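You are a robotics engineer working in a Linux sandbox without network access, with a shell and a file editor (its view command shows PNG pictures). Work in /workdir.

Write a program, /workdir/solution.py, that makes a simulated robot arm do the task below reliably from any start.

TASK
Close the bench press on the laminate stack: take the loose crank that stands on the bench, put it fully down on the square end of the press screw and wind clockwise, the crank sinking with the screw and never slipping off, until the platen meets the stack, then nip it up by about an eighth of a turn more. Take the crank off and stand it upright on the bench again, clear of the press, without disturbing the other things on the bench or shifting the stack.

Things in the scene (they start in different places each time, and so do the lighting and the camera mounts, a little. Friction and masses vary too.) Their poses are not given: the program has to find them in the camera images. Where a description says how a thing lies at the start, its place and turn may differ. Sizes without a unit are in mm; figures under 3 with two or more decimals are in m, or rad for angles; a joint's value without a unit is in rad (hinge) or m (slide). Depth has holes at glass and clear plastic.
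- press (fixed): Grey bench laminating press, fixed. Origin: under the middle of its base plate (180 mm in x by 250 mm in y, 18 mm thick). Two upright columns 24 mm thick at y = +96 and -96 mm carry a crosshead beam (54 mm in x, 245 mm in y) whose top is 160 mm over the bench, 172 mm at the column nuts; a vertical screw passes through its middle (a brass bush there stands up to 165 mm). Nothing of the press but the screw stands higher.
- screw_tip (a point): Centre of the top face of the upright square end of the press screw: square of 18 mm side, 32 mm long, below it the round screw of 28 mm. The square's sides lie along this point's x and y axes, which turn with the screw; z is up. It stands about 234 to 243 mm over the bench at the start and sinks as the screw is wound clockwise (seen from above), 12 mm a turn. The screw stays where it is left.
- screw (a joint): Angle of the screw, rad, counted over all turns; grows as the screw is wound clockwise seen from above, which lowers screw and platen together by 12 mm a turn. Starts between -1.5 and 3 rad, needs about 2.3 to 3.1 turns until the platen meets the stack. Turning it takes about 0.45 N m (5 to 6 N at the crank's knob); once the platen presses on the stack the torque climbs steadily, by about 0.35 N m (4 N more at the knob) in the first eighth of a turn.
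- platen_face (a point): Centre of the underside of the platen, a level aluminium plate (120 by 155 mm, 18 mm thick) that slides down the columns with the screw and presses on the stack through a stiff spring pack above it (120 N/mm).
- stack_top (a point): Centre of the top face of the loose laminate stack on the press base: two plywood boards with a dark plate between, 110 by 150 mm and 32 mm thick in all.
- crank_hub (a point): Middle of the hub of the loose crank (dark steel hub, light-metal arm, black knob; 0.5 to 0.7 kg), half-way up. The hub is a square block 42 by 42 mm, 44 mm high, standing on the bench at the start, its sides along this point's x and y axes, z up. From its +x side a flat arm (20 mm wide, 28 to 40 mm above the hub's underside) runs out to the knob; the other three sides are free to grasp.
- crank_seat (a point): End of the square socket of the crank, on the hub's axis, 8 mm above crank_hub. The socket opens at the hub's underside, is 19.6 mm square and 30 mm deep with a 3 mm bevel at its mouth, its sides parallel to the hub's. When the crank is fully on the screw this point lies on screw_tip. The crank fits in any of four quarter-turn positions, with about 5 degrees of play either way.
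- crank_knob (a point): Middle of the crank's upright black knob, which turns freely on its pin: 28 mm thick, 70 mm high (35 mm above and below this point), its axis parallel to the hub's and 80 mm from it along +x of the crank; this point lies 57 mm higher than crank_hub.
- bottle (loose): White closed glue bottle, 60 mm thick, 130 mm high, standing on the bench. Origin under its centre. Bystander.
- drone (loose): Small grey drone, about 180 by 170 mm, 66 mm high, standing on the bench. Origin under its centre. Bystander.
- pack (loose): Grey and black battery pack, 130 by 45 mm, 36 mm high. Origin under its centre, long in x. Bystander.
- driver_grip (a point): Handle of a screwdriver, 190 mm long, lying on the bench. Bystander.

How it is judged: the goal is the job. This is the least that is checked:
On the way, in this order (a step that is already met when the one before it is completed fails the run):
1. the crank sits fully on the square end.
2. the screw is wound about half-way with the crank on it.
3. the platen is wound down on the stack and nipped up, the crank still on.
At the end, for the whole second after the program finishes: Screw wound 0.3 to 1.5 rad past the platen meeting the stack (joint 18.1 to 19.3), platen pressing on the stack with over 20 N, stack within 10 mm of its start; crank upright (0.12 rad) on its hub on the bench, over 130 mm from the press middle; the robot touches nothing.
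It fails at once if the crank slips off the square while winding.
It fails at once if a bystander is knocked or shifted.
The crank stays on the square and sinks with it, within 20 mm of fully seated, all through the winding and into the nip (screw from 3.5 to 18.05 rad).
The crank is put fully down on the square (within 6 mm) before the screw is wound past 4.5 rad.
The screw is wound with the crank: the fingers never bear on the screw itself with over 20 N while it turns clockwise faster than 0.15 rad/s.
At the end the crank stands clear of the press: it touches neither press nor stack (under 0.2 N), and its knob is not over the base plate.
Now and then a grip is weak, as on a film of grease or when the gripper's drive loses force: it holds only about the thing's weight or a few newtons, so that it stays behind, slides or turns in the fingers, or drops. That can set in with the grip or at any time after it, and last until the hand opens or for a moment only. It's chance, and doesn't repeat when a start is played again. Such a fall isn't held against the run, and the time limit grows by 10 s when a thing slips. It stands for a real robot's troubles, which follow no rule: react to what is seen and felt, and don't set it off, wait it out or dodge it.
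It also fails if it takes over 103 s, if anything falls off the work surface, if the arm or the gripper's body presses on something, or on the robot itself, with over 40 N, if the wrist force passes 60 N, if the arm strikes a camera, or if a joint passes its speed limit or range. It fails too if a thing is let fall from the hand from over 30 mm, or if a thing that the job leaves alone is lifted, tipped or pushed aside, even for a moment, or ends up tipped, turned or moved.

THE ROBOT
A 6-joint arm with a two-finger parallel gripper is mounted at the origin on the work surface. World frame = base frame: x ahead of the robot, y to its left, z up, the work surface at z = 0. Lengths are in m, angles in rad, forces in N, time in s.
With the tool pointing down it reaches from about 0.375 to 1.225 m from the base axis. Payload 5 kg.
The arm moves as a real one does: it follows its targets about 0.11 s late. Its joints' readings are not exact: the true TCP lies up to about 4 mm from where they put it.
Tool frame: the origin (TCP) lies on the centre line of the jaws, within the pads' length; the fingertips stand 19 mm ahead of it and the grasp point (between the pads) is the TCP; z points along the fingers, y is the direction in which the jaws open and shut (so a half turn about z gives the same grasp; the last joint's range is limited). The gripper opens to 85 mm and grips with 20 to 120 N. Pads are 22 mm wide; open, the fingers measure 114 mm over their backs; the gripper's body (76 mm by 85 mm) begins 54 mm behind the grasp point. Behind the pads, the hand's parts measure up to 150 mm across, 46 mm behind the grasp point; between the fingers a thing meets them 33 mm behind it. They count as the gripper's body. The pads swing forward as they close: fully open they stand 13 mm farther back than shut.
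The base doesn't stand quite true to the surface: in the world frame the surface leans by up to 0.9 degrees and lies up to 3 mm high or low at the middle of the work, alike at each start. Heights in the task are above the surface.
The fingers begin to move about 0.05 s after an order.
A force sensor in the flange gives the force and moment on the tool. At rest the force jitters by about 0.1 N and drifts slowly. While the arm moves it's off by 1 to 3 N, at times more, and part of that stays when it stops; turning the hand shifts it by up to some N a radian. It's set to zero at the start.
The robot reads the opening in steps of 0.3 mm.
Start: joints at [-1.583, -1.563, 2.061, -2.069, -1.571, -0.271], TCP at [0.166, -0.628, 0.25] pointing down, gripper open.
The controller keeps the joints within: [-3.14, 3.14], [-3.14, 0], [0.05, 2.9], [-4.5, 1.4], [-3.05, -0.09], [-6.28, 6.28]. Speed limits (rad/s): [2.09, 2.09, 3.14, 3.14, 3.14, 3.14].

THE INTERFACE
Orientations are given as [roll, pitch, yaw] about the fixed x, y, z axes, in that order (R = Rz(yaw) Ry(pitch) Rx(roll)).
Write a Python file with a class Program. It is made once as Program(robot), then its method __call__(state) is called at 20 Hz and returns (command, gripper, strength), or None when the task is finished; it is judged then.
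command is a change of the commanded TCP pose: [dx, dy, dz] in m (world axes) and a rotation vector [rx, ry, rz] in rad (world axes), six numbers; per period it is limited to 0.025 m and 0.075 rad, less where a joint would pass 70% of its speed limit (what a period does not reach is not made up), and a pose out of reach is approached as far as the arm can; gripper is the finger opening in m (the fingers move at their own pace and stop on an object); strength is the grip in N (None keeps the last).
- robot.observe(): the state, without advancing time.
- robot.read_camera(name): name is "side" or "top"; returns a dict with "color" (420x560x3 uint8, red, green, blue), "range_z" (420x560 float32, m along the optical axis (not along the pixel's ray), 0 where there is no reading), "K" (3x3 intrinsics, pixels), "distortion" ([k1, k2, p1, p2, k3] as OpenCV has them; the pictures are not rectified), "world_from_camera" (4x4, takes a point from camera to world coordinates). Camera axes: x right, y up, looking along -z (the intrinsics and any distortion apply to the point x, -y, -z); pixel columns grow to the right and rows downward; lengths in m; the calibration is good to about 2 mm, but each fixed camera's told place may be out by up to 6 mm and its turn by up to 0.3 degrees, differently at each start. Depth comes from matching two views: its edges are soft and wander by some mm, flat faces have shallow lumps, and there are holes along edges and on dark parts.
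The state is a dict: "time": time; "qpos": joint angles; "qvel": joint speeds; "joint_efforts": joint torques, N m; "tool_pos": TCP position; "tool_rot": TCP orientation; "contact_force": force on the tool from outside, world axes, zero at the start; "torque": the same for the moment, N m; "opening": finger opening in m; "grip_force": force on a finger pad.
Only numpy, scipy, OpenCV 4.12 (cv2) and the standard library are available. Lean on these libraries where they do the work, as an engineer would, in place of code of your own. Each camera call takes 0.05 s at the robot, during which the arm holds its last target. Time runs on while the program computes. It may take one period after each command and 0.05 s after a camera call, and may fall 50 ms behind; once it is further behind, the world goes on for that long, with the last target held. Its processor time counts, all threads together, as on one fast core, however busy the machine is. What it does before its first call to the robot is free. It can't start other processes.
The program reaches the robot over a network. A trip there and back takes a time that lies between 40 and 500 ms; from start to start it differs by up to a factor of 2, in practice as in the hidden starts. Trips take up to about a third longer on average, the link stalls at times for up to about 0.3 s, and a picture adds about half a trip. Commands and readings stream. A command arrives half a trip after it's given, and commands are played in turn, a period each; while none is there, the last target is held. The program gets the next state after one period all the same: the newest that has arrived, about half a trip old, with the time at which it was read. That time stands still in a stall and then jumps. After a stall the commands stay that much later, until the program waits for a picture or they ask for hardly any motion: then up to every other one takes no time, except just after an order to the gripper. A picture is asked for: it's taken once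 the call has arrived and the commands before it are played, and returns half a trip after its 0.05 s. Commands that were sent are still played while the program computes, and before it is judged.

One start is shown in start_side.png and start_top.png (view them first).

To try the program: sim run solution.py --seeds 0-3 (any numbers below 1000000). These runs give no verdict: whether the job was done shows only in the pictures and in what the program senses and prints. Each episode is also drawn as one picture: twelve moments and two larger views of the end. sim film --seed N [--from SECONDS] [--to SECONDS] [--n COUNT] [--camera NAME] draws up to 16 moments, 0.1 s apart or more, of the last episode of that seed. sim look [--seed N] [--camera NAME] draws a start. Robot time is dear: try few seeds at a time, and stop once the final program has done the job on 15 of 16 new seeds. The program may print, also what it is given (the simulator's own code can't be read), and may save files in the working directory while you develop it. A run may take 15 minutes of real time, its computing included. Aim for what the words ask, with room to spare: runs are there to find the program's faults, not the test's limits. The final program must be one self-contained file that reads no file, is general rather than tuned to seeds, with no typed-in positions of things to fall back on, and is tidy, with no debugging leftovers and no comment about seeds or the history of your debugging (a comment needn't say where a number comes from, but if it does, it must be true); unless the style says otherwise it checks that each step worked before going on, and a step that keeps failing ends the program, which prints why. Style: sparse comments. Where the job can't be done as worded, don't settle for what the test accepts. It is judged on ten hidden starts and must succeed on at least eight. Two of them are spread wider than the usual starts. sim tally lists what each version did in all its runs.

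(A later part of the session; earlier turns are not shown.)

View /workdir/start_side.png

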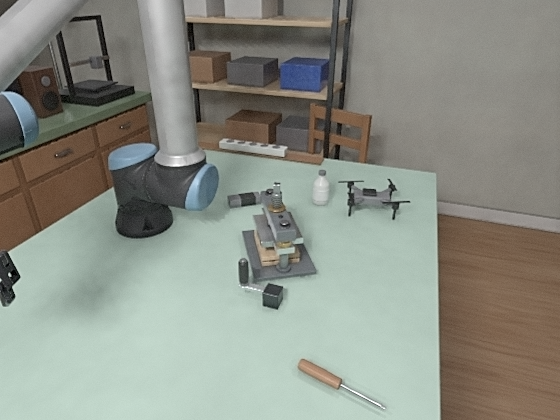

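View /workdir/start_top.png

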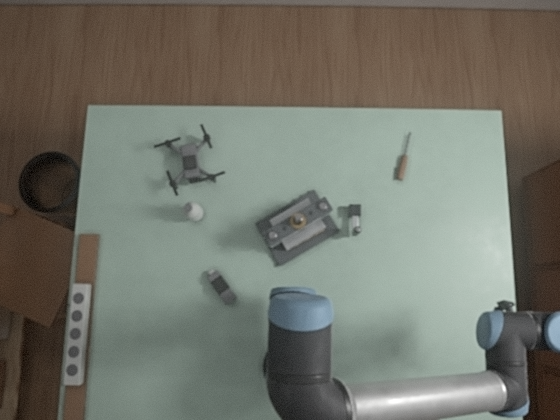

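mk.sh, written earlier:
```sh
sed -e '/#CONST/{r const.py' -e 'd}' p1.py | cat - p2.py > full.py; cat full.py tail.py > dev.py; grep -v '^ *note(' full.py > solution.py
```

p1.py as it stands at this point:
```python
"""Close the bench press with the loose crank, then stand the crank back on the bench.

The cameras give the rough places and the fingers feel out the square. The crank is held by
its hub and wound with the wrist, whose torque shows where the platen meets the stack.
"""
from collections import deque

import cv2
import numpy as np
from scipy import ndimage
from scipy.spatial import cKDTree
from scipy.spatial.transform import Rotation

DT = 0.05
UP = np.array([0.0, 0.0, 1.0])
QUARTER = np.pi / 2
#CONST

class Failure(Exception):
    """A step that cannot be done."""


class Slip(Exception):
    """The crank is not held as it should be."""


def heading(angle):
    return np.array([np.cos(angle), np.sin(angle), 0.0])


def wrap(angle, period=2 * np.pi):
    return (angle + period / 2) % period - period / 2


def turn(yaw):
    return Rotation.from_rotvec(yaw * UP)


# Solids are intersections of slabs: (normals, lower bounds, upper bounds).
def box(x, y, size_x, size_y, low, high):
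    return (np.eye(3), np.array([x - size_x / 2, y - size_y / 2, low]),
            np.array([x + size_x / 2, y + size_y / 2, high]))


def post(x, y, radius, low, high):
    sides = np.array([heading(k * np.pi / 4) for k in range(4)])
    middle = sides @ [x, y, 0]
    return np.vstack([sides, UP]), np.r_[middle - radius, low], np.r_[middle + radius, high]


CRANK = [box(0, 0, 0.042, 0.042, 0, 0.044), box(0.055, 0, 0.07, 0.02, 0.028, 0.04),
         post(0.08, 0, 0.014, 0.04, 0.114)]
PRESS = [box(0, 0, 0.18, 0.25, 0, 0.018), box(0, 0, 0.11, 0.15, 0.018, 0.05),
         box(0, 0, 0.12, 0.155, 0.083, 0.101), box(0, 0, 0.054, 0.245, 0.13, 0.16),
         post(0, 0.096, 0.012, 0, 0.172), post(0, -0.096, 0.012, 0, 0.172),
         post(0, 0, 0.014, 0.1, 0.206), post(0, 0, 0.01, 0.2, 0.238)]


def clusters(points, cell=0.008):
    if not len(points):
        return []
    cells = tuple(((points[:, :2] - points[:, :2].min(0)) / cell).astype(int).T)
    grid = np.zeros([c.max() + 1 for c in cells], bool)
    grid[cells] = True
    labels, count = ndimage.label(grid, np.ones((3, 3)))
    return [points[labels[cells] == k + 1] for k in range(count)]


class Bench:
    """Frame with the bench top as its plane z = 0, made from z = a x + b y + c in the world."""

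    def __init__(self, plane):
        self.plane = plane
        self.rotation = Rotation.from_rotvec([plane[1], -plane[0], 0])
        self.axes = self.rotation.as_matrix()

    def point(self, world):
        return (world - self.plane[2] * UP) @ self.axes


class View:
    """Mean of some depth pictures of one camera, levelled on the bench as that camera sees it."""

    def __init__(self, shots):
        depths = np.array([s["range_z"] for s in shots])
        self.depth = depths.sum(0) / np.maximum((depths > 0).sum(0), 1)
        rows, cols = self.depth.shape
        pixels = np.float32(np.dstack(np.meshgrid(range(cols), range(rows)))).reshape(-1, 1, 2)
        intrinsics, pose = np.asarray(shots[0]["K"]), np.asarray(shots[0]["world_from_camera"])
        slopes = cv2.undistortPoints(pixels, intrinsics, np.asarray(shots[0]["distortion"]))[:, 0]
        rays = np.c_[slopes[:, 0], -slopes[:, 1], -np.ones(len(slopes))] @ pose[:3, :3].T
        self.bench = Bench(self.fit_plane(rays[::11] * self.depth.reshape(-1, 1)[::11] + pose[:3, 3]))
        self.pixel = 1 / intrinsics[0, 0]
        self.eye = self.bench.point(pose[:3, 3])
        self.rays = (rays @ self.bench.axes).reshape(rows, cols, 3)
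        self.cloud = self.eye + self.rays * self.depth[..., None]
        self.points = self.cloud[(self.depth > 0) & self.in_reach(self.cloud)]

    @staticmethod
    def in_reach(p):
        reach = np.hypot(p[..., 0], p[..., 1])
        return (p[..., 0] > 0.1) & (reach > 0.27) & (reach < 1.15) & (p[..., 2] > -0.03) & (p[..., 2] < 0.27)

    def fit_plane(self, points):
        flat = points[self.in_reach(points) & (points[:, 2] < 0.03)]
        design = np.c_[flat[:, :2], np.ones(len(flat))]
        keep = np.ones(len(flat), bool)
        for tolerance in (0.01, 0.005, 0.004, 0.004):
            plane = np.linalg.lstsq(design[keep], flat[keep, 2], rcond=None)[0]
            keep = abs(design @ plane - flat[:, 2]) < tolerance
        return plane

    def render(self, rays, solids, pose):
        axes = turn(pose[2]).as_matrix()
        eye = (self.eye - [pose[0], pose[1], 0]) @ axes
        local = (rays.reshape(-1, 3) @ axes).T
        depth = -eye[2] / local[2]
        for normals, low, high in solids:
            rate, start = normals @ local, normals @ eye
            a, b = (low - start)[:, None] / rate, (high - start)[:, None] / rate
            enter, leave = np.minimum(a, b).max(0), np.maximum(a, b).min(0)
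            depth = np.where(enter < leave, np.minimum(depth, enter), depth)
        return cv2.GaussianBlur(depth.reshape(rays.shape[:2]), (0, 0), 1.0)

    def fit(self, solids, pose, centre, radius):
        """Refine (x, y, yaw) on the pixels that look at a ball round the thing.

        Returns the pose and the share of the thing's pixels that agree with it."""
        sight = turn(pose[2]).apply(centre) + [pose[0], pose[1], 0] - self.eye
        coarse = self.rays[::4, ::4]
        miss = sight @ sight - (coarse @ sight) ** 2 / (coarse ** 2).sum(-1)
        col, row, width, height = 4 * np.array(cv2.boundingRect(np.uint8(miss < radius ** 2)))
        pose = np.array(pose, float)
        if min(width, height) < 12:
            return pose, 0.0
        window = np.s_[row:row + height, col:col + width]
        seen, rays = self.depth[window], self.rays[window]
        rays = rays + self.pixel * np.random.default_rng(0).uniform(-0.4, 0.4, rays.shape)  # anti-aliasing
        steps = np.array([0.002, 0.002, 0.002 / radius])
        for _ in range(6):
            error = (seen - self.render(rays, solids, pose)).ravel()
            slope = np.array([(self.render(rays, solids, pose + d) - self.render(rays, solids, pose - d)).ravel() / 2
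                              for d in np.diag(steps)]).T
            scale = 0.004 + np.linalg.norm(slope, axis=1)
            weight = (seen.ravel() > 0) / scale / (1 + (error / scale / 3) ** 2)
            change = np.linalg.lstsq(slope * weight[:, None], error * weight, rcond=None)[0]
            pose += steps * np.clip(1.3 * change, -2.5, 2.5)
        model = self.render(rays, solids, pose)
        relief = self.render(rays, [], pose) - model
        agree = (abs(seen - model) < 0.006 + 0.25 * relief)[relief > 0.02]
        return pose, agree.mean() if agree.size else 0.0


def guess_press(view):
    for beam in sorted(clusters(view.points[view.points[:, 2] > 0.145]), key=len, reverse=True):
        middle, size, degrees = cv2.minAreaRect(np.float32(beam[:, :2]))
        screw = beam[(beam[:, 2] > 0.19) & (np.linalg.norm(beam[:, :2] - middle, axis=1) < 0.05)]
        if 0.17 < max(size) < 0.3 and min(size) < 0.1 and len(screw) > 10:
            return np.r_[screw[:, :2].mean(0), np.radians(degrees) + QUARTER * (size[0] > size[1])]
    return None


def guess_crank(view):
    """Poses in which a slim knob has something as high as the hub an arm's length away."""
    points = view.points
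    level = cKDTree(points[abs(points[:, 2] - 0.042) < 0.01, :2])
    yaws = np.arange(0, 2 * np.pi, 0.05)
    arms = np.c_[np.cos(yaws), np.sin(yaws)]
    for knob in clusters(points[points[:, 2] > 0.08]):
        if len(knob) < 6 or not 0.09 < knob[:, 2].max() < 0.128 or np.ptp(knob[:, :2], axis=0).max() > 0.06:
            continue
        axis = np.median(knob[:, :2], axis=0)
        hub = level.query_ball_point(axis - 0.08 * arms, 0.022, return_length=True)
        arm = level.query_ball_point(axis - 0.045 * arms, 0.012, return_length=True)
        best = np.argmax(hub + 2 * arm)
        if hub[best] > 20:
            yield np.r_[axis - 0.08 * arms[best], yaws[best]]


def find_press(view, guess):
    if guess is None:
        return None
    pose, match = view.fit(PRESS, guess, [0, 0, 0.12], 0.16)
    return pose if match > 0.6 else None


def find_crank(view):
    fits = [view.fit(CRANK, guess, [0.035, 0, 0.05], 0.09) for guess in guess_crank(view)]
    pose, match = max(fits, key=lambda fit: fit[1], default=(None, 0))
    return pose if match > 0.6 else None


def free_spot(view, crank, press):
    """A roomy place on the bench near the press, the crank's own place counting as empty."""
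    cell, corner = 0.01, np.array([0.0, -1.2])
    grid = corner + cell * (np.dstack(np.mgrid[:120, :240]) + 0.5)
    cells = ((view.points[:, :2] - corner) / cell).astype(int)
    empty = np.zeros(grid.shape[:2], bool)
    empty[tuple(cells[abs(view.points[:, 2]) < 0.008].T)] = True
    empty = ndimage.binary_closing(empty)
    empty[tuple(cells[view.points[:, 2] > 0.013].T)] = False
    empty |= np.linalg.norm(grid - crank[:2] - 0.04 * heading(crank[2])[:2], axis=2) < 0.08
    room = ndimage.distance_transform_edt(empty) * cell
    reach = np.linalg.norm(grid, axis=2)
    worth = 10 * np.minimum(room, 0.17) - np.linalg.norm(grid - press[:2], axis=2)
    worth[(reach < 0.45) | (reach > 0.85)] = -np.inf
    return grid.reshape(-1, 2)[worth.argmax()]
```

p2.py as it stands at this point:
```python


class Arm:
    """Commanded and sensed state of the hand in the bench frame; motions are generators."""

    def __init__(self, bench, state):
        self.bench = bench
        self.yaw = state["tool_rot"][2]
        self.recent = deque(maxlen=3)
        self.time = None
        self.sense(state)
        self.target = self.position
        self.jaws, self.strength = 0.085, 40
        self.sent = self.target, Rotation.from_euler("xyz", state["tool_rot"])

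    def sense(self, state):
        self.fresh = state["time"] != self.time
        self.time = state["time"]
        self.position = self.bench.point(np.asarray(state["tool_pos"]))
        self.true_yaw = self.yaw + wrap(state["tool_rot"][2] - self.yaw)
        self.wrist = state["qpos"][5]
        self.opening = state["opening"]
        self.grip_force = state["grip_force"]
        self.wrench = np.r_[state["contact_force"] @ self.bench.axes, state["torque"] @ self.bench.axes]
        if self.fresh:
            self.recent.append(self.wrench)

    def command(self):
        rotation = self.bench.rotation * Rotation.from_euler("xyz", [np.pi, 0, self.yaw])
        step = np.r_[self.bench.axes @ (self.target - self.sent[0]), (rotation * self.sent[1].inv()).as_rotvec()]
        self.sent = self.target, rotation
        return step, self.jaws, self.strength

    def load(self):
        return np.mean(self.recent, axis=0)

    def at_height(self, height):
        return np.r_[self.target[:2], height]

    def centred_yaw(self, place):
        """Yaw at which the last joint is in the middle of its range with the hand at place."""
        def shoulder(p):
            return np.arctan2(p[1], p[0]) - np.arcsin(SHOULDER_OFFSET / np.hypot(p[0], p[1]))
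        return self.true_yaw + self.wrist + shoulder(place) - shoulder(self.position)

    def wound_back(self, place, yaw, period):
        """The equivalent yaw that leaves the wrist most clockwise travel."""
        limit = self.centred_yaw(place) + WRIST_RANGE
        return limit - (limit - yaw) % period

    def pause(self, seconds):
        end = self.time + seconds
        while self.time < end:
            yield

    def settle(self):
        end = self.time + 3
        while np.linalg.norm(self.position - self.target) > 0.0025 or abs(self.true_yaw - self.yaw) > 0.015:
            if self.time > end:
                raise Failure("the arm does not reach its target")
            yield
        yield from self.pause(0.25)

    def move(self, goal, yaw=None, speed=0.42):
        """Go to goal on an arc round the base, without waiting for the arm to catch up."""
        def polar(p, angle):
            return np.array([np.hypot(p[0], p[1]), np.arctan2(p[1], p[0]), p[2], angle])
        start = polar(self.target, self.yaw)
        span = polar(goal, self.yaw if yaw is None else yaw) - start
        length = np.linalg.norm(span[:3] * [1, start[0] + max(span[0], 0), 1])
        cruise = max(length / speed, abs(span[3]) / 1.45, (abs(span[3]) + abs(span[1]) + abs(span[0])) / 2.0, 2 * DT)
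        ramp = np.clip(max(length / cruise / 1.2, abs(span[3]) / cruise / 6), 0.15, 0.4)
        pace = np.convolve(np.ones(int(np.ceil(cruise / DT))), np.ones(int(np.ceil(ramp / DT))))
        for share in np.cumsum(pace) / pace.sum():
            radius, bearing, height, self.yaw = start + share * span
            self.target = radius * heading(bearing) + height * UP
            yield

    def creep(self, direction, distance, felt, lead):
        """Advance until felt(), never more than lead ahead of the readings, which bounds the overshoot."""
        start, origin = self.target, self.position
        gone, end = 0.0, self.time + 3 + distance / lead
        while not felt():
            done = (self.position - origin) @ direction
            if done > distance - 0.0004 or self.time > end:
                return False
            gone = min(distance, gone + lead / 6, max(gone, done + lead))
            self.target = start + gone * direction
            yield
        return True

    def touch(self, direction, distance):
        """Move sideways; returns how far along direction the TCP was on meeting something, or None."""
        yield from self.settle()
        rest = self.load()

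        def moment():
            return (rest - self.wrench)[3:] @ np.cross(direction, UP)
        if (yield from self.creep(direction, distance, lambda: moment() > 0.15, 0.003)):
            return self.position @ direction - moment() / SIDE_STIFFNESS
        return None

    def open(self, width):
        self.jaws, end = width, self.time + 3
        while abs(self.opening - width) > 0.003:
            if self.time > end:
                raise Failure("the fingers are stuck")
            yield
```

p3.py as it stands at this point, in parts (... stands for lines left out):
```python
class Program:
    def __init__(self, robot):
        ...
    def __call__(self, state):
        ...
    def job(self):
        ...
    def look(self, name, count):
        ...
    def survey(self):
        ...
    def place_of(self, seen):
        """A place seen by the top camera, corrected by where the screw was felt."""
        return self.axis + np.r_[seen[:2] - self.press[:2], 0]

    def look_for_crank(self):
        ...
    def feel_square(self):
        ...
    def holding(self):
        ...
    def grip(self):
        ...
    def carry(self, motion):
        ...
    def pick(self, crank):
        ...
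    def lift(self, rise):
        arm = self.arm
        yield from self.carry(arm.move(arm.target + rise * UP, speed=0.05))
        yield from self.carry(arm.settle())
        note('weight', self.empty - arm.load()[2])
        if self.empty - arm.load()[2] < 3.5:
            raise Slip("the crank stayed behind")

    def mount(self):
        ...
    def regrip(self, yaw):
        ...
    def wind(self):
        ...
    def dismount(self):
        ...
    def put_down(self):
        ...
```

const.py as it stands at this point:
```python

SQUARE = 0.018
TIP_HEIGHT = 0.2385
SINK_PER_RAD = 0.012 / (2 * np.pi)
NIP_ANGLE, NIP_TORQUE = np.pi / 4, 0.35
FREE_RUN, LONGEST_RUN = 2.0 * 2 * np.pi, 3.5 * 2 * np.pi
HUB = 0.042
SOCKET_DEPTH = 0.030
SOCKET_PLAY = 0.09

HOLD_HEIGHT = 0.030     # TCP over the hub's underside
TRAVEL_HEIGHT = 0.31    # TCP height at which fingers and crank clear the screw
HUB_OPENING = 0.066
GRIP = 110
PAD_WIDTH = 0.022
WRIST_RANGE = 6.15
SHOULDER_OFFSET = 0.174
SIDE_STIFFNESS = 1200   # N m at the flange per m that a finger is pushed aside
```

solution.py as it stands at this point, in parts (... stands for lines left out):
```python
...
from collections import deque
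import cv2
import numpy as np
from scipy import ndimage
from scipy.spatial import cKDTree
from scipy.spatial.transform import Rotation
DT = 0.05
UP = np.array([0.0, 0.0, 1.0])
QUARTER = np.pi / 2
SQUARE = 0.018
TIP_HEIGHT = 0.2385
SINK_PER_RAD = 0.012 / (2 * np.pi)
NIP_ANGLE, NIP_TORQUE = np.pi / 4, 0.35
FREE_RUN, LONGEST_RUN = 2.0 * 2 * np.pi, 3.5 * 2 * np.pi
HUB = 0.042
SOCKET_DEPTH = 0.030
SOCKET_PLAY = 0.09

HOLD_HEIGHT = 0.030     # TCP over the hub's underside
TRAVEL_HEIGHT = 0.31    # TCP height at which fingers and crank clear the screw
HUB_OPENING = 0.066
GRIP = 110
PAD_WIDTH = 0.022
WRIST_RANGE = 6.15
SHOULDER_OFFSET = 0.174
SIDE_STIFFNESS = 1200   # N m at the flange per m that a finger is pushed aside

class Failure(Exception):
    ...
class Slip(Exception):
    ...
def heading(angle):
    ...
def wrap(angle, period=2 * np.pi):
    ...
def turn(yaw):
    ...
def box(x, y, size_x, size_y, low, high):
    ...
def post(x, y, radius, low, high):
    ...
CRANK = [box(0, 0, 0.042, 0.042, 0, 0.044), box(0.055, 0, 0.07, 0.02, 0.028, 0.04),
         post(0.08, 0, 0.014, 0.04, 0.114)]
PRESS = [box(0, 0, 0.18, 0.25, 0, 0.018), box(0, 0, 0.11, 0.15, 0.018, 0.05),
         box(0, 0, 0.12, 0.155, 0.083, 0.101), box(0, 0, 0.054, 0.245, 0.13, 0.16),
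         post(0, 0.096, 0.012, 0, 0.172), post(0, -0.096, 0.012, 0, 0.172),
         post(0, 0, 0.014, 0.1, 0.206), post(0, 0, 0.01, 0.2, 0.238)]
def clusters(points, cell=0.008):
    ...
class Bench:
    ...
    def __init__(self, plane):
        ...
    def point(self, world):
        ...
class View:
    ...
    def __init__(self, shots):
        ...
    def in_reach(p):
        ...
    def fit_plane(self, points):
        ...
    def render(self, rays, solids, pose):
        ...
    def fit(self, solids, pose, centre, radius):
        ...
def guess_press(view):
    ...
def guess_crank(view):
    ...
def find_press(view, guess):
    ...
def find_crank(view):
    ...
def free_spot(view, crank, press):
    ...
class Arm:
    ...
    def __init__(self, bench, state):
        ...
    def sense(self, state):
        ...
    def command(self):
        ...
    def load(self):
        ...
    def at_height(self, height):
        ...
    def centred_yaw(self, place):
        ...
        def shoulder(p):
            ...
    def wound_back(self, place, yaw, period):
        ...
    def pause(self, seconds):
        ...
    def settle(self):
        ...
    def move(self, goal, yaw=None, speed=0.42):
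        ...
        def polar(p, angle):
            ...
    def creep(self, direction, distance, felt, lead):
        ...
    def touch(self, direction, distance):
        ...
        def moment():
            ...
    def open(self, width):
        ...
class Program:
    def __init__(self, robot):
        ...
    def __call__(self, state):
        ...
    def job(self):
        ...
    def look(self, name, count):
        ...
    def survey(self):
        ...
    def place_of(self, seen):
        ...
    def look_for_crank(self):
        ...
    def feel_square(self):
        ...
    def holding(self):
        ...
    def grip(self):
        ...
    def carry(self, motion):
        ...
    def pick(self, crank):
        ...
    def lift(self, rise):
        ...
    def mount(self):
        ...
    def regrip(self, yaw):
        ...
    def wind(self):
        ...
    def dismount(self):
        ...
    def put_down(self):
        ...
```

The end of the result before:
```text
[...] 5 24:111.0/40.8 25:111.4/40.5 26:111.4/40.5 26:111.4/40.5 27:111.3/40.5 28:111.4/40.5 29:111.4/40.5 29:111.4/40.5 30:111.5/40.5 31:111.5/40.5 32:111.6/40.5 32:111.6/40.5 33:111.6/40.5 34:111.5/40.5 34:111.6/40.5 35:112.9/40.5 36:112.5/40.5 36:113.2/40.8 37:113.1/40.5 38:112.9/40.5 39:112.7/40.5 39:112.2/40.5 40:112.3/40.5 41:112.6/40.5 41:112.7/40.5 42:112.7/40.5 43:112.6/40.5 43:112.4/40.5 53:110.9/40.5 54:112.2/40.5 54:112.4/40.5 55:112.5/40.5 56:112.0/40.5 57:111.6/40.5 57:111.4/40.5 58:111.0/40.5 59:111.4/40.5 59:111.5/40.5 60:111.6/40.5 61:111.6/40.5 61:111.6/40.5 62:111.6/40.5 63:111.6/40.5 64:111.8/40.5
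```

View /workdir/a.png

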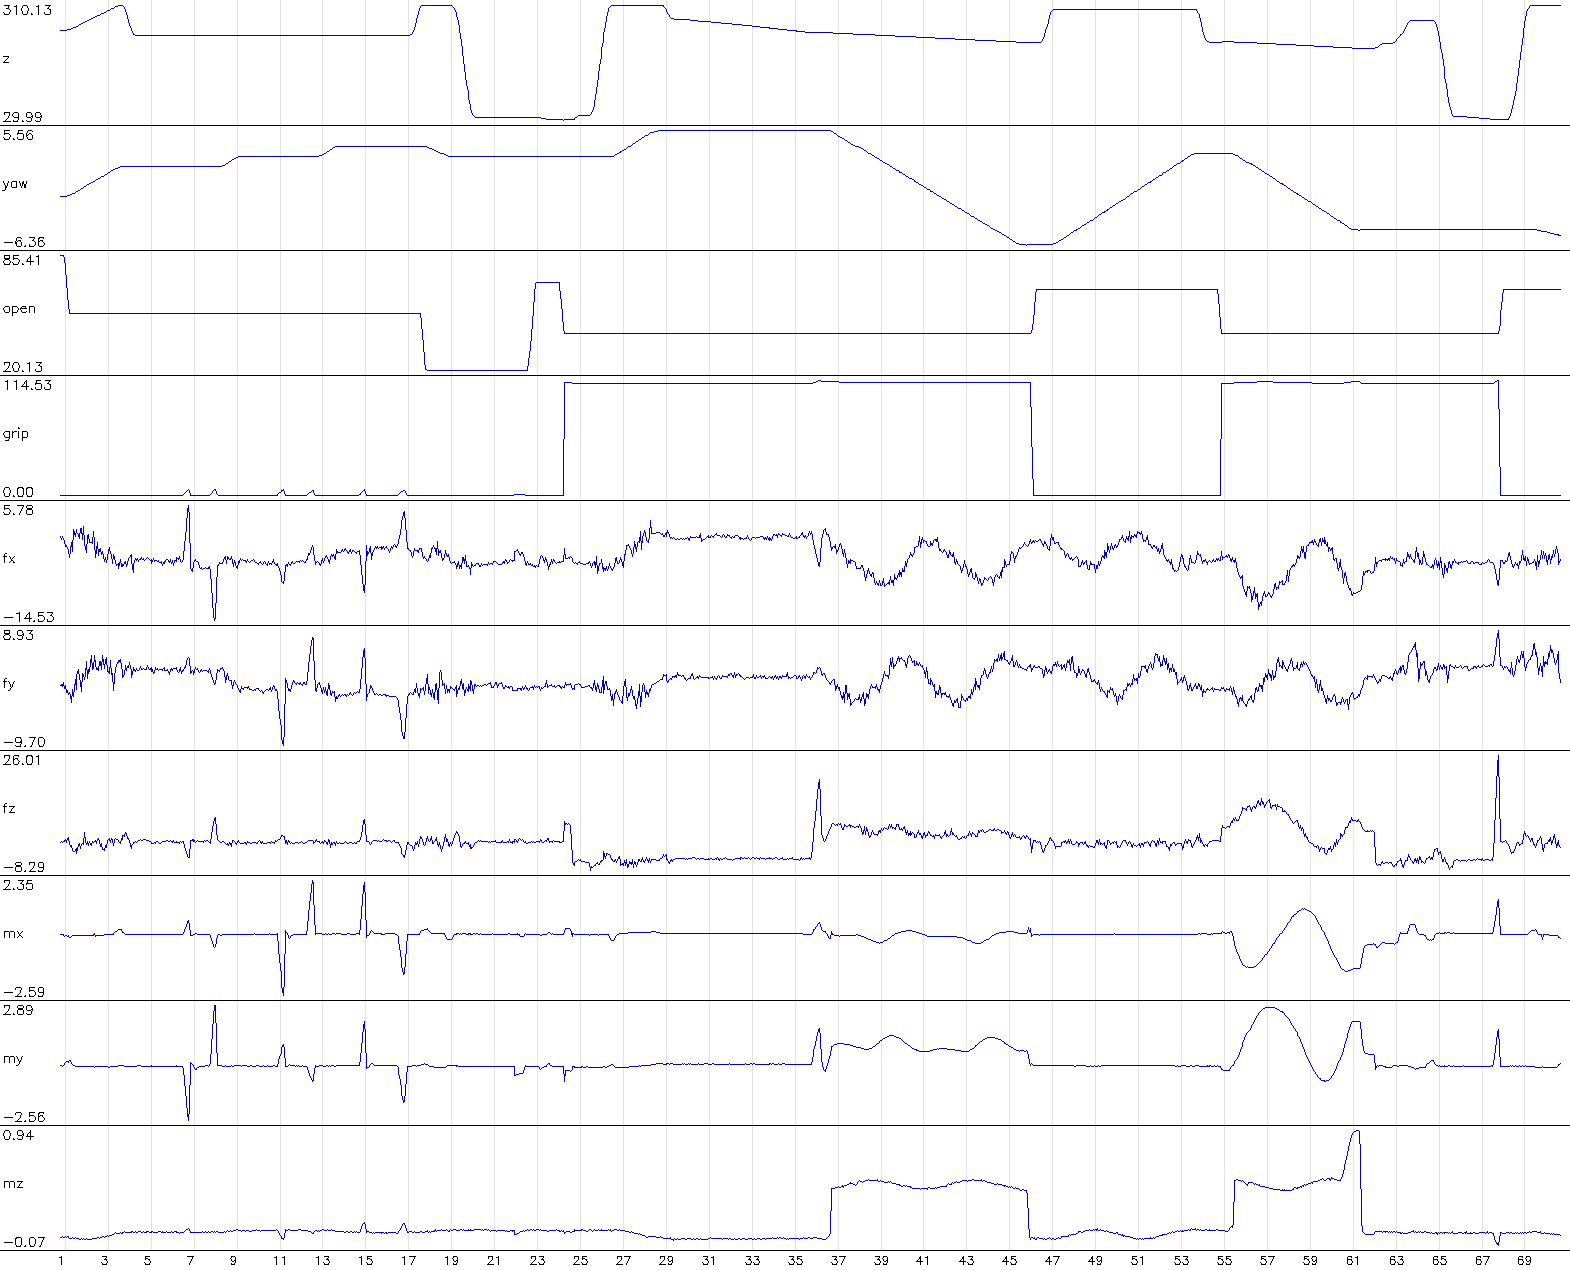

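```bash
cd /workdir; python3 - <<'E'
s=open('p1.py').read()
s=s[:s.index('def free_spot')]+'''def from_crank(points, crank):
    """Distance along the bench from the line between the crank's hub and knob."""
    ahead, offset = heading(crank[2])[:2], points[..., :2] - crank[:2]
    return np.linalg.norm(offset - np.clip(offset @ ahead, 0, 0.08)[..., None] * ahead, axis=-1)


def clear_of_press(crank, press):
    along = np.r_[crank[:2] - press[:2], 0] + np.outer([0, 0.04, 0.08], heading(crank[2]))
    outside = np.maximum(abs(turn(-press[2]).apply(along)[:, :2]) - [0.09, 0.125], 0)
    return np.linalg.norm(outside, axis=1).min() > 0.045


def room_behind(view, crank):
    """Whether the hand fits in behind the hub."""
    others = view.points[from_crank(view.points, crank) > 0.04]
    x, y, z = turn(-crank[2]).apply(others - np.r_[crank[:2], 0]).T
    at_fingers = (abs(x + 0.045) < 0.027) & (abs(y) < 0.06) & (z > 0.012)
    at_body = (abs(x + 0.045) < 0.05) & (abs(y) < 0.08) & (z > 0.055)
    return np.count_nonzero(at_fingers | at_body) < 4


def free_places(view, crank):
    """Places in easy reach and the bare bench round each, the crank's own place counting as bare."""
    cell, corner = 0.01, np.array([0.0, -1.2])
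    grid = corner + cell * (np.dstack(np.mgrid[:120, :240]) + 0.5)
    cells = ((view.points[:, :2] - corner) / cell).astype(int)
    bare = np.zeros(grid.shape[:2], bool)
    bare[tuple(cells[abs(view.points[:, 2]) < 0.008].T)] = True
    bare = ndimage.binary_closing(bare)
    bare[tuple(cells[view.points[:, 2] > 0.012].T)] = False
    bare |= from_crank(grid, crank) < 0.05
    reach = np.linalg.norm(grid, axis=2)
    easy = (reach > 0.47) & (reach < 0.72)
    return grid[easy], cell * ndimage.distance_transform_edt(bare)[easy]
'''
s=s.replace('''    if guess is None:
        return None
    pose, match = view.fit(PRESS''','''    if guess is None:
        return None
    pose, match = view.fit(PRESS''')
open('p1.py','w').write(s)
s=open('p2.py').read()
s=s.replace('''    def open(self''','''    def lower(self, height, felt):
        """Creep down to height until felt(), slower near the base, where the arm is stiffer."""
        lead = np.clip(0.007 * self.target[:2] @ self.target[:2], 0.0014, 0.0025)
        met = yield from self.creep(-UP, self.target[2] - height, felt, lead)
        self.target = self.at_height(self.position[2])
        return met

    def open(self''')
open('p2.py','w').write(s)
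s=open('const.py').read().replace('SQUARE = ','TIME_LIMIT = 103\nTRIES = 4\nSQUARE = ')
open('const.py','w').write(s)
E
cat > p3.py <<'E'
class Program:
    def __init__(self, robot):
        self.robot = robot
        self.arm = None
        self.steps = self.job()

    def __call__(self, state):
        if self.arm:
            self.arm.sense(state)
        try:
            next(self.steps)
        except StopIteration:
            return None
        except Failure as why:
            print("Stopped:", why)
            return None
        return self.arm.command()

    def job(self):
        self.survey()
        yield from self.find_square()
        yield from self.fetch()
        yield from self.wind()
        yield from self.dismount()
        yield from self.stow()
        print("Done: the press is nipped up and the crank is back on the bench")

    # Seeing and feeling

    def look(self, name, count):
        return View([self.robot.read_camera(name) for _ in range(count)])

    def survey(self):
        for _ in range(TRIES):
            self.top = self.look("top", 2)
            self.press, self.crank = find_press(self.top, guess_press(self.top)), find_crank(self.top)
            if self.press is not None and self.crank is not None:
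                break
        else:
            raise Failure("cannot find the " + ("press" if self.press is None else "crank"))
        side = self.look("side", 1)
        sightings = [p for p in (self.press, find_press(side, self.press)) if p is not None]
        self.axis = np.r_[np.mean(sightings, axis=0)[:2], 0]
        self.places, self.room = free_places(self.top, self.crank)
        self.arm = Arm(Bench((self.top.bench.plane + side.bench.plane) / 2), self.robot.observe())
        self.parking = self.arm.at_height(TRAVEL_HEIGHT)

    def place_of(self, seen):
        """A place seen by the top camera, corrected by where the screw was felt."""
        return self.axis + np.r_[seen[:2] - self.press[:2], 0]

    def free_place(self):
        way = np.linalg.norm(self.places - self.arm.target[:2], axis=1)
        return self.place_of(self.places[np.argmax(10 * np.minimum(self.room, 0.17) - way)])

    def look_for_crank(self):
        arm = self.arm
        yield from arm.move(arm.at_height(TRAVEL_HEIGHT))
        yield from arm.move(self.parking, arm.nearest_yaw(self.parking))
        for _ in range(TRIES):
            self.top = self.look("top", 2)
            self.crank = find_crank(self.top)
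            note('crank seen', self.crank)
            if self.crank is not None:
                return
        raise Failure("the crank is not standing upright on the bench")

    def find_square(self):
        arm = self.arm
        arm.jaws = FEELER_GAP
        yaws = arm.centred_yaw(self.axis) + 2.0 + np.arange(3) * np.pi / 3
        yield from arm.move(self.axis + TRAVEL_HEIGHT * UP, yaws[0])
        for _ in range(2):
            if (yield from self.feel_square(yaws)):
                return
            yaws = yaws[::-1]
        raise Failure("the end of the screw does not feel like the square")

    def feel_square(self, yaws):
        """Touch the square from both sides at each yaw: the middles give its axis, the widths its turn."""
        arm = self.arm
        corner, height = SQUARE / np.sqrt(2), (TIP_HEIGHT - 0.002) * UP
        normals = np.array([heading(yaw + QUARTER) * (-1) ** k for k, yaw in enumerate(yaws)])
        widths, middles = [], []
        yield from arm.move(self.axis + height, speed=0.2)
        for yaw, normal, doubt in zip(yaws, normals, (0.011, 0.011, 0.002)):
            yield from arm.move(self.axis + height + normal * (FEELER_GAP / 2 - corner - doubt), yaw)
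            first = yield from arm.touch(normal, 0.03)
            if first is None:
                return False
            yield from arm.move(arm.target + normal * (first - FEELER_GAP + 2 * corner + 0.001 - arm.target @ normal))
            second = yield from arm.touch(-normal, 0.015)
            if second is None:
                return False
            yield from arm.move(arm.target + 0.006 * normal)
            widths.append(FEELER_GAP - first - second)
            middles.append((first - second) / 2)
            used = normals[:len(middles)]
            self.axis = self.axis + np.linalg.lstsq(used, middles - used @ self.axis, rcond=None)[0]
        turns = np.arange(0, QUARTER, 0.005)
        skew = turns[:, None] - yaws
        misfit = widths - SQUARE * (abs(np.cos(skew)) + abs(np.sin(skew)))
        best = np.argmin(misfit.std(1))
        self.square = turns[best]
        note('square', self.square, misfit[best] * 1e3, 'axis', self.axis[:2], 'top err', (self.press - self.axis)[:2] * 1e3)
        return abs(misfit[best]).max() < 0.001

    # Holding the crank

    def in_hand(self):
        return self.arm.jaws < HUB and self.arm.opening > HUB - 0.005

    def firm(self):
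        return abs(self.arm.opening - HUB + 0.001) < 0.002 and self.arm.grip_force > GRIP / 2

    def support(self):
        """Upward force on the hand, from the level at which the crank just rests on something."""
        return self.arm.wrench[2] - self.empty_force

    def grip(self):
        arm = self.arm
        yield from arm.settle()
        self.empty_force = arm.load()[2]
        arm.strength = GRIP
        for arm.jaws in HUB + np.array([16, 10, 6, 4, 2, 0, -2, -4, -7, -10]) / 1000:
            yield
        end = arm.time + 1.0
        while arm.time < end and not self.firm():
            yield
        yield from arm.pause(0.2)
        self.pad_force, self.shifted = arm.grip_force, False
        note('grip', arm.opening * 1e3, arm.grip_force)
        return self.firm()

    def carry(self, motion, strict=True):
        """Run a motion with the crank in hand. The pad force changes when the hub slides on the pads."""
        for _ in motion:
            yield
            self.shifted |= not self.firm() or abs(self.arm.grip_force - self.pad_force) > 3
            if not self.in_hand():
                raise Slip("the crank left the fingers")
            if strict and self.shifted:
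                raise Slip("the crank moved in the fingers")

    def lift(self, rise):
        """Raise the crank a little; returns whether it came along, firmly held."""
        arm = self.arm
        try:
            yield from self.carry(arm.move(arm.target + rise * UP, speed=0.04))
            yield from self.carry(arm.settle())
            note('weight', self.empty_force - arm.load()[2])
            if self.empty_force - arm.load()[2] < 3.5:
                raise Slip("the crank stayed behind")
        except Slip as why:
            print("Gripping again:", why)
            return False
        return True

    def regrip(self, place, yaw):
        """Let go, and take the hub at place, turning the hand to meet it if it sits askew."""
        arm = self.arm
        for attempt in range(TRIES):
            yield from arm.open(HUB_OPENING)
            if abs(yaw - arm.yaw) > QUARTER:
                yield from arm.move(place + 0.08 * UP)
                yield from arm.move(arm.target, yaw)
            yield from arm.move(place, yaw, speed=0.3)
            if (yield from self.grip()):
                return
            yaw += (-1) ** attempt * hub_skew(arm.opening)
        raise Failure("cannot get a firm grip on the hub")

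    # The steps of the job

    def fetch(self):
        arm = self.arm
        for _ in range(TRIES):
            yield from self.pick()
            origin = arm.at_height(0)
            try:
                yield from self.mount()
                return
            except Slip as why:
                print("Fetching the crank afresh:", why)
            still_there = np.linalg.norm(arm.at_height(0) - origin) < 0.05
            yield from self.put_down(origin if still_there else self.free_place())
            yield from self.look_for_crank()
        raise Failure("cannot get the crank on the square")

    def pick(self):
        arm = self.arm
        hub, ahead = self.place_of(self.crank), heading(self.crank[2])
        yaw = arm.wound_back(hub, self.crank[2], np.pi)
        yield from arm.move(arm.at_height(TRAVEL_HEIGHT))
        if room_behind(self.top, self.crank):
            # The jaws centre the hub only crosswise; a nudge with the pads' edges fixes it lengthwise.
            reach = (HUB + PAD_WIDTH) / 2
            arm.jaws = 0.018
            yield from arm.move(hub - (reach + 0.013) * ahead + TRAVEL_HEIGHT * UP, yaw)
            yield from arm.move(arm.at_height(HOLD_HEIGHT + 0.005))
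            if (yield from arm.touch(ahead, 0.028)) is None:
                raise Failure("the hub is not where it was seen")
            yield from arm.pause(0.15)
            note('hub x err', ((arm.position - hub) @ ahead + reach) * 1e3)
            hub = arm.at_height(0) + reach * ahead
            yield from arm.move(arm.target - 0.004 * ahead)
        else:
            note('NO ROOM for nudge')
            arm.jaws = HUB_OPENING
            yield from arm.move(hub + TRAVEL_HEIGHT * UP, yaw)
        for _ in range(TRIES):
            yield from self.regrip(hub + HOLD_HEIGHT * UP, arm.yaw)
            if (yield from self.lift(0.008)):
                return
        raise Failure("cannot lift the crank")

    def mount(self):
        arm = self.arm
        mouth = TIP_HEIGHT + HOLD_HEIGHT
        seat = mouth - SOCKET_DEPTH
        yaw = arm.wound_back(self.axis, self.square, QUARTER)
        yield from self.carry(arm.move(arm.at_height(TRAVEL_HEIGHT)))
        yield from self.carry(arm.move(self.axis + TRAVEL_HEIGHT * UP, yaw))
        height = mouth + 0.012
        for offset in (0, 0.004, -0.004, 0.008, -0.008):
            yield from self.carry(arm.move(self.axis + offset * heading(yaw) + height * UP))
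            yield from self.carry(arm.settle())
            note('insert', offset)
            met = yield from arm.lower(seat - 0.01, lambda: self.support() > 6 or not self.in_hand())
            note('inserted', met, arm.position[2] * 1e3, arm.grip_force)
            if arm.position[2] < seat + 0.017 or not self.in_hand():
                break
            height = arm.position[2] + 0.004
            yield from arm.move(arm.at_height(height))
            yield from arm.settle()
        else:
            raise Slip("the socket does not find the square")
        for _ in range(TRIES):
            if met and self.firm() and arm.position[2] < seat + 0.008:
                yield from arm.settle()
                return
            print("Seating the crank again")
            yield from self.retake(seat + 0.003)
            met = yield from arm.lower(seat - 0.01, lambda: self.support() > 12)
        raise Failure("the crank does not go fully down on the square")

    def retake(self, height):
        """Take the crank again where it should have sunk down the square."""
        arm = self.arm
        lost = not self.in_hand()
        yield from arm.open(HUB_OPENING)
        if lost:
            yield from arm.move(arm.at_height(min(arm.target[2], height + 0.025)))
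            if (yield from arm.lower(height, lambda: self.support() > 8)):
                raise Failure("the crank is stuck askew on the screw")
            arm.jaws = HUB - 0.008
            yield from arm.pause(1.0)
            if not self.in_hand():
                raise Slip("the crank fell off the screw")
        yield from self.regrip(self.axis + height * UP, arm.yaw)

    def wind(self):
        arm = self.arm
        gauge = TorqueGauge()
        zero_yaw, slips = arm.yaw, 0
        while True:
            held_yaw = yield from self.stroke(gauge, zero_yaw)
            if not self.firm():
                slips += 1
                if slips > TRIES:
                    raise Failure("the grip keeps giving way while winding")
                print("Gripping again: the grip gave way while winding")
                yield from arm.settle()
                yaw = min(held_yaw, arm.yaw + hub_skew(arm.opening))
                note('wind slip', held_yaw, arm.yaw, yaw, arm.opening * 1e3)
                height = arm.target[2] + (yaw - arm.yaw) * SINK_PER_RAD
                yield from self.regrip(self.axis + height * UP, yaw)
                continue
            yield from arm.pause(0.15)
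            yield from arm.move(arm.target, arm.yaw + SOCKET_PLAY)
            if gauge.nipped():
                note('nipped', zero_yaw - arm.yaw, 'screw', 18.585 + wrap(self.press[2] - arm.yaw - 18.585, QUARTER), arm.position[2] * 1e3)
                return
            back = np.pi * min(3, np.ceil((LONGEST_RUN - zero_yaw + arm.yaw) / np.pi))
            zero_yaw += back
            yield from self.regrip(self.axis + arm.target[2] * UP, arm.yaw + back)

    def stroke(self, gauge, zero_yaw):
        """Wind until nipped up, out of wrist travel or slipping; returns the last yaw with a firm grip."""
        arm = self.arm
        last_yaw = arm.centred_yaw(self.axis) - WRIST_RANGE
        held_yaw, loaded_yaw, rate = arm.yaw, arm.yaw - 0.25, 0.0
        end = arm.time + 25
        while self.firm() and not gauge.nipped() and arm.true_yaw > last_yaw + 0.03:
            held_yaw, wound = arm.true_yaw, zero_yaw - arm.true_yaw
            if wound > LONGEST_RUN or arm.time > end:
                raise Failure("the platen does not meet the stack")
            if arm.fresh and arm.true_yaw < loaded_yaw:
                gauge.add(wound, arm.true_yaw, arm.wrench[5])
            goal = max(last_yaw, min(arm.true_yaw - gauge.to_go(), loaded_yaw - 0.03))
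            room = max(0.0, arm.yaw - goal)
            rate = min(1.45, rate + 0.3, room / DT, np.sqrt(10 * room))
            give = np.clip(2e-6 * (self.support() - 2), -2e-5, 5e-5)
            arm.yaw -= rate * DT
            arm.target = arm.target + (give - rate * DT * SINK_PER_RAD) * UP
            yield
        return held_yaw

    def dismount(self):
        arm = self.arm
        seat = arm.target[2]
        yield from arm.settle()
        for _ in range(TRIES):
            try:
                if self.shifted:
                    yield from self.retake(seat)
            except Slip as why:
                print("Looking for the crank:", why)
                return
            if (yield from self.lift(0.018)):
                yield from arm.move(arm.at_height(seat + SOCKET_DEPTH + 0.035), speed=0.12)
                while arm.position[2] < arm.target[2] - 0.01:
                    yield
                if self.in_hand():
                    return
            self.shifted = True
        raise Failure("cannot lift the crank off the square")

    def stow(self):
        arm = self.arm
        for _ in range(TRIES):
            placed = yield from self.put_down(self.free_place())
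            if placed and arm.time > TIME_LIMIT - 8:
                print("No time left for a last look at the crank")
                yield from arm.move(arm.target + 0.06 * UP)
                return
            yield from self.look_for_crank()
            if clear_of_press(self.crank, self.press):
                return
            yield from self.pick()
        raise Failure("cannot stand the crank clear of the press")

    def hang(self):
        """How far the crank reaches below the TCP, by the side camera."""
        points = self.look("side", 1).points
        near = points[(np.linalg.norm(points[:, :2] - self.arm.target[:2], axis=1) < 0.11) & (points[:, 2] > 0.015)]
        below = self.arm.target[2] - near[:, 2]
        note('hang', np.sort(below)[-8:] * 1e3)
        return np.sort(below)[-4] if np.count_nonzero(below > 0.015) > 8 else 0.1

    def put_down(self, place):
        """Stand the crank at place; returns False if it was lost on the way."""
        arm = self.arm

        def go(goal, yaw=None):
            return self.carry(arm.move(goal, yaw), strict=False)
        if not self.in_hand():
            return False
        try:
            if np.linalg.norm(arm.at_height(0) - place) > 0.05 and arm.target[2] < TRAVEL_HEIGHT:
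                yield from go(arm.at_height(TRAVEL_HEIGHT))
            yield from go(place + arm.target[2] * UP, arm.nearest_yaw(place))
            if not self.shifted:
                yield from go(arm.at_height(0.07))
                yield from self.carry(arm.settle(), strict=False)
            hang = HOLD_HEIGHT
            if self.shifted:
                yield from go(arm.at_height(min(arm.target[2], 0.13)))
                hang = max(hang, self.hang()) + 0.003
            yield from go(arm.at_height(min(arm.target[2], hang + 0.012)))
            yield from self.carry(arm.settle(), strict=False)
        except Slip as why:
            print("Looking for the crank:", why)
            return False
        hanging = arm.load()[2]
        met = yield from arm.lower(HOLD_HEIGHT - 0.01, lambda: arm.wrench[2] - hanging > 3)
        note('down', met, arm.position[2] * 1e3, self.shifted)
        if self.shifted:
            # A light grip lets the bench turn a tilted crank level again.
            arm.strength = 20
            yield from arm.pause(0.5)
            yield from arm.lower(HOLD_HEIGHT - 0.005, lambda: arm.wrench[2] - hanging > 20)
            note('pressed', arm.position[2] * 1e3)
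        yield from arm.open(HUB_OPENING)
        return True
E
python3 - <<'E'
s=open('p2.py').read()
s=s.replace('''    def wound_back(''','''    def nearest_yaw(self, place):
        centre = self.centred_yaw(place)
        return np.clip(self.yaw, centre - WRIST_RANGE, centre + WRIST_RANGE)

    def wound_back(''')
s+='''class TorqueGauge:
    """Learns the free-running torque, with the sensor's yaw-dependent bias, and reads the nip from the rise."""

    def __init__(self):
        self.terms, self.torques = [], []
        self.rises = deque([0.0] * 3, maxlen=3)

    def add(self, wound, yaw, torque):
        term = np.array([1, np.cos(yaw), np.sin(yaw)])
        if wound < FREE_RUN:
            self.terms.append(term)
            self.torques.append(torque)
        else:
            self.rises.append(torque - term @ np.linalg.lstsq(self.terms, self.torques, rcond=None)[0])

    def to_go(self):
        """Angle that can still be turned without passing the nip."""
        return NIP_ANGLE * (1 - max(0.0, np.median(self.rises)) / NIP_TORQUE)

    def nipped(self):
        return self.to_go() < 0.04


def hub_skew(opening):
    """Angle by which the hub sits askew between jaws that it holds this far apart."""
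    return np.interp(opening, [HUB, 0.047, 0.055, 0.058, HUB * np.sqrt(2)], [0, 0.2, 0.4, 0.57, np.pi / 4])


'''
open('p2.py','w').write(s)
s=open('const.py').read().replace('2.0 * 2 * np.pi','1.7 * 2 * np.pi')
open('const.py','w').write(s)
E
sh mk.sh; sim run dev.py --seeds 4-11 | grep -v drawn
```

```text
seed 4: stopped at 0.86 s: the program stopped with an error, or used up its computing time (0.86 s, 0.12 s of it while the program computed)
  peaks (forces smoothed over 0.04 s; joint_speed as a share of its limit): {'wrist_N': 0.03, 'joint_speed': 0.0}
  printed:
    Traceback (most recent call last):
      File "/workdir/dev.py", line 793, in __call__
        out = _P.__call__(s, st); a = s.arm
      File "/workdir/dev.py", line 405, in __call__
        next(self.steps)
        ~~~~^^^^^^^^^^^^
      File "/workdir/dev.py", line 415, in job
        yield from self.find_square()
      File "/workdir/dev.py", line 464, in find_square
        arm.jaws = FEELER_GAP
                   ^^^^^^^^^^
    NameError: name 'FEELER_GAP' is not defined
    log 9
seed 5: stopped at 0.90 s: the program stopped with an error, or used up its computing time (0.9 s, 0.06 s of it while the program computed)
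  peaks (forces smoothed over 0.04 s; joint_speed as a share of its limit): {'wrist_N': 0.03, 'joint_speed': 0.0}
  printed:
    Traceback (most recent call last):
      File "/workdir/dev.py", line 793, in __call__
        out = _P.__call__(s, st); a = s.arm
      File "/workdir/dev.py", line 405, in __call__
        next(self.steps)
        ~~~~^^^^^^^^^^^^
      File "/workdir/dev.py", line 415, in job
        yield from self.find_square()
      File "/workdir/dev.py", line 464, in find_square
        arm.jaws = FEELER_GAP
                   ^^^^^^^^^^
    NameError: name 'FEELER_GAP' is not defined
    log 8
seed 6: stopped at 0.76 s: the program stopped with an error, or used up its computing time (0.76 s, 0.13 s of it while the program computed)
  peaks (forces smoothed over 0.04 s; joint_speed as a share of its limit): {'wrist_N': 0.03, 'joint_speed': 0.0}
  printed:
    Traceback (most recent call last):
      File "/workdir/dev.py", line 793, in __call__
        out = _P.__call__(s, st); a = s.arm
      File "/workdir/dev.py", line 405, in __call__
        next(self.steps)
        ~~~~^^^^^^^^^^^^
      File "/workdir/dev.py", line 415, in job
        yield from self.find_square()
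      File "/workdir/dev.py", line 464, in find_square
        arm.jaws = FEELER_GAP
                   ^^^^^^^^^^
    NameError: name 'FEELER_GAP' is not defined
    log 7
seed 7: stopped at 0.77 s: the program stopped with an error, or used up its computing time (0.77 s, 0.11 s of it while the program computed)
  peaks (forces smoothed over 0.04 s; joint_speed as a share of its limit): {'wrist_N': 0.03, 'joint_speed': 0.0}
  printed:
    Traceback (most recent call last):
      File "/workdir/dev.py", line 793, in __call__
        out = _P.__call__(s, st); a = s.arm
      File "/workdir/dev.py", line 405, in __call__
        next(self.steps)
        ~~~~^^^^^^^^^^^^
      File "/workdir/dev.py", line 415, in job
        yield from self.find_square()
      File "/workdir/dev.py", line 464, in find_square
        arm.jaws = FEELER_GAP
                   ^^^^^^^^^^
    NameError: name 'FEELER_GAP' is not defined
    log 6
seed 8: stopped at 0.86 s: the program stopped with an error, or used up its computing time (0.86 s, 0.06 s of it while the program computed)
  peaks (forces smoothed over 0.04 s; joint_speed as a share of its limit): {'wrist_N': 0.03, 'joint_speed': 0.0}
  printed:
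    Traceback (most recent call last):
      File "/workdir/dev.py", line 793, in __call__
        out = _P.__call__(s, st); a = s.arm
      File "/workdir/dev.py", line 405, in __call__
        next(self.steps)
        ~~~~^^^^^^^^^^^^
      File "/workdir/dev.py", line 415, in job
        yield from self.find_square()
      File "/workdir/dev.py", line 464, in find_square
        arm.jaws = FEELER_GAP
                   ^^^^^^^^^^
    NameError: name 'FEELER_GAP' is not defined
    log 10
seed 9: stopped at 0.80 s: the program stopped with an error, or used up its computing time (0.8 s, 0.09 s of it while the program computed)
  peaks (forces smoothed over 0.04 s; joint_speed as a share of its limit): {'wrist_N': 0.03, 'joint_speed': 0.0}
  printed:
    Traceback (most recent call last):
      File "/workdir/dev.py", line 793, in __call__
        out = _P.__call__(s, st); a = s.arm
      File "/workdir/dev.py", line 405, in __call__
        next(self.steps)
        ~~~~^^^^^^^^^^^^
      File "/workdir/dev.py", line 415, in job
        yield from self.find_square()
      File "/workdir/dev.py", line 464, in find_square
        arm.jaws = FEELER_GAP
                   ^^^^^^^^^^
    NameError: name 'FEELER_GAP' is not defined
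    log 11
seed 10: stopped at 0.60 s: the program stopped with an error, or used up its computing time (0.6 s, 0.05 s of it while the program computed)
  peaks (forces smoothed over 0.04 s; joint_speed as a share of its limit): {'wrist_N': 0.03, 'joint_speed': 0.0}
  printed:
    Traceback (most recent call last):
      File "/workdir/dev.py", line 793, in __call__
        out = _P.__call__(s, st); a = s.arm
      File "/workdir/dev.py", line 405, in __call__
        next(self.steps)
        ~~~~^^^^^^^^^^^^
      File "/workdir/dev.py", line 415, in job
        yield from self.find_square()
      File "/workdir/dev.py", line 464, in find_square
        arm.jaws = FEELER_GAP
                   ^^^^^^^^^^
    NameError: name 'FEELER_GAP' is not defined
    log 12
seed 11: stopped at 0.89 s: the program stopped with an error, or used up its computing time (0.89 s, 0.22 s of it while the program computed)
  peaks (forces smoothed over 0.04 s; joint_speed as a share of its limit): {'wrist_N': 0.03, 'joint_speed': 0.0}
  printed:
    Traceback (most recent call last):
      File "/workdir/dev.py", line 793, in __call__
        out = _P.__call__(s, st); a = s.arm
      File "/workdir/dev.py", line 405, in __call__
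        next(self.steps)
        ~~~~^^^^^^^^^^^^
      File "/workdir/dev.py", line 415, in job
        yield from self.find_square()
      File "/workdir/dev.py", line 464, in find_square
        arm.jaws = FEELER_GAP
                   ^^^^^^^^^^
    NameError: name 'FEELER_GAP' is not defined
    log 13
8 run
```

```bash
cd /workdir; sed -i 's/^HUB_OPENING = 0.066/HUB_OPENING = 0.068\nFEELER_GAP = 0.054/' const.py; sh mk.sh; python3 - <<'E'
import dis,builtins,solution,types
def walk(c):
    for i in dis.get_instructions(c):
        if i.opname=='LOAD_GLOBAL' and not hasattr(solution,i.argval) and not hasattr(builtins,i.argval): print('undefined',i.argval)
    for k in c.co_consts:
        if isinstance(k,types.CodeType): walk(k)
walk(compile(open('solution.py').read(),'s','exec'))
E
sim run dev.py --seeds 4-7 | grep -v drawn
```

```text
seed 4: ran (72.8 s, 0.23 s of it while the program computed)
  peaks (forces smoothed over 0.04 s; joint_speed as a share of its limit): {'wrist_N': 24.57, 'joint_speed': 0.46}
  printed:
    log 14
    16.6 square 0.045 [ 0.063  0.103 -0.105] axis [ 0.677 -0.069] top err [-4.572 -4.396]
    21.9 hub x err 2.136
    24.3 grip 40.8 109.468
    25.1 weight 6.799
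    28.2 insert 0
    33.5 inserted True 242.302 113.138
    52.2 grip 40.8 110.133
    58.5 nipped 19.106 screw 18.634 206.451
    60.0 weight 6.777
    66.5 down True 31.255 False
    70.7 crank seen [0.478 0.128 4.461]
    Done: the press is nipped up and the crank is back on the bench
seed 5: ran (73.26 s, 0.25 s of it while the program computed)
  peaks (forces smoothed over 0.04 s; joint_speed as a share of its limit): {'wrist_N': 24.85, 'joint_speed': 0.51}
  printed:
    log 16
    16.9 square 1.33 [ 0.093  0.117 -0.006] axis [0.511 0.1  ] top err [ 0.417 -3.589]
    21.5 hub x err -3.223
    23.9 grip 40.528 110.062
    24.7 weight 6.879
    27.7 insert 0
    34.1 inserted True 242.764 113.609
    52.4 grip 40.528 110.138
    60.5 nipped 20.09 screw 18.659 205.077
    62.0 weight 7.154
    68.2 down True 30.992 False
    71.4 crank seen [ 0.495 -0.201  0.059]
    Done: the press is nipped up and the crank is back on the bench
seed 6: ran (71.03 s, 0.12 s of it while the program computed)
  peaks (forces smoothed over 0.04 s; joint_speed as a share of its limit): {'wrist_N': 21.51, 'joint_speed': 0.46}
  printed:
    log 15
    16.4 square 0.805 [0.094 0.031 0.015] axis [ 0.659 -0.055] top err [-1.909 -3.667]
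    21.6 hub x err 1.195
    23.9 grip 40.528 108.86
    24.7 weight 6.747
    28.8 insert 0
    34.0 inserted True 240.238 112.121
    53.0 grip 40.256 110.226
    58.1 nipped 18.116 screw 18.621 206.362
    59.5 weight 7.053
    66.1 down True 31.492 False
    69.1 crank seen [ 0.405 -0.255  6.155]
    Done: the press is nipped up and the crank is back on the bench
seed 7: ran (68.56 s, 0.07 s of it while the program computed)
  peaks (forces smoothed over 0.04 s; joint_speed as a share of its limit): {'wrist_N': 24.17, 'joint_speed': 0.46}
  printed:
    log 17
    16.0 square 0.245 [-0.078  0.002 -0.085] axis [ 0.654 -0.016] top err [-1.317 -2.713]
    16.4 NO ROOM for nudge
    20.7 grip 40.528 109.443
    21.4 weight 6.112
    24.7 insert 0
    30.1 inserted True 238.569 113.108
    48.6 grip 40.256 110.499
    53.9 nipped 17.763 screw 18.569 205.436
    55.6 weight 6.85
    62.3 down True 30.9 False
    66.7 crank seen [0.478 0.154 6.08 ]
    Done: the press is nipped up and the crank is back on the bench
4 run
```

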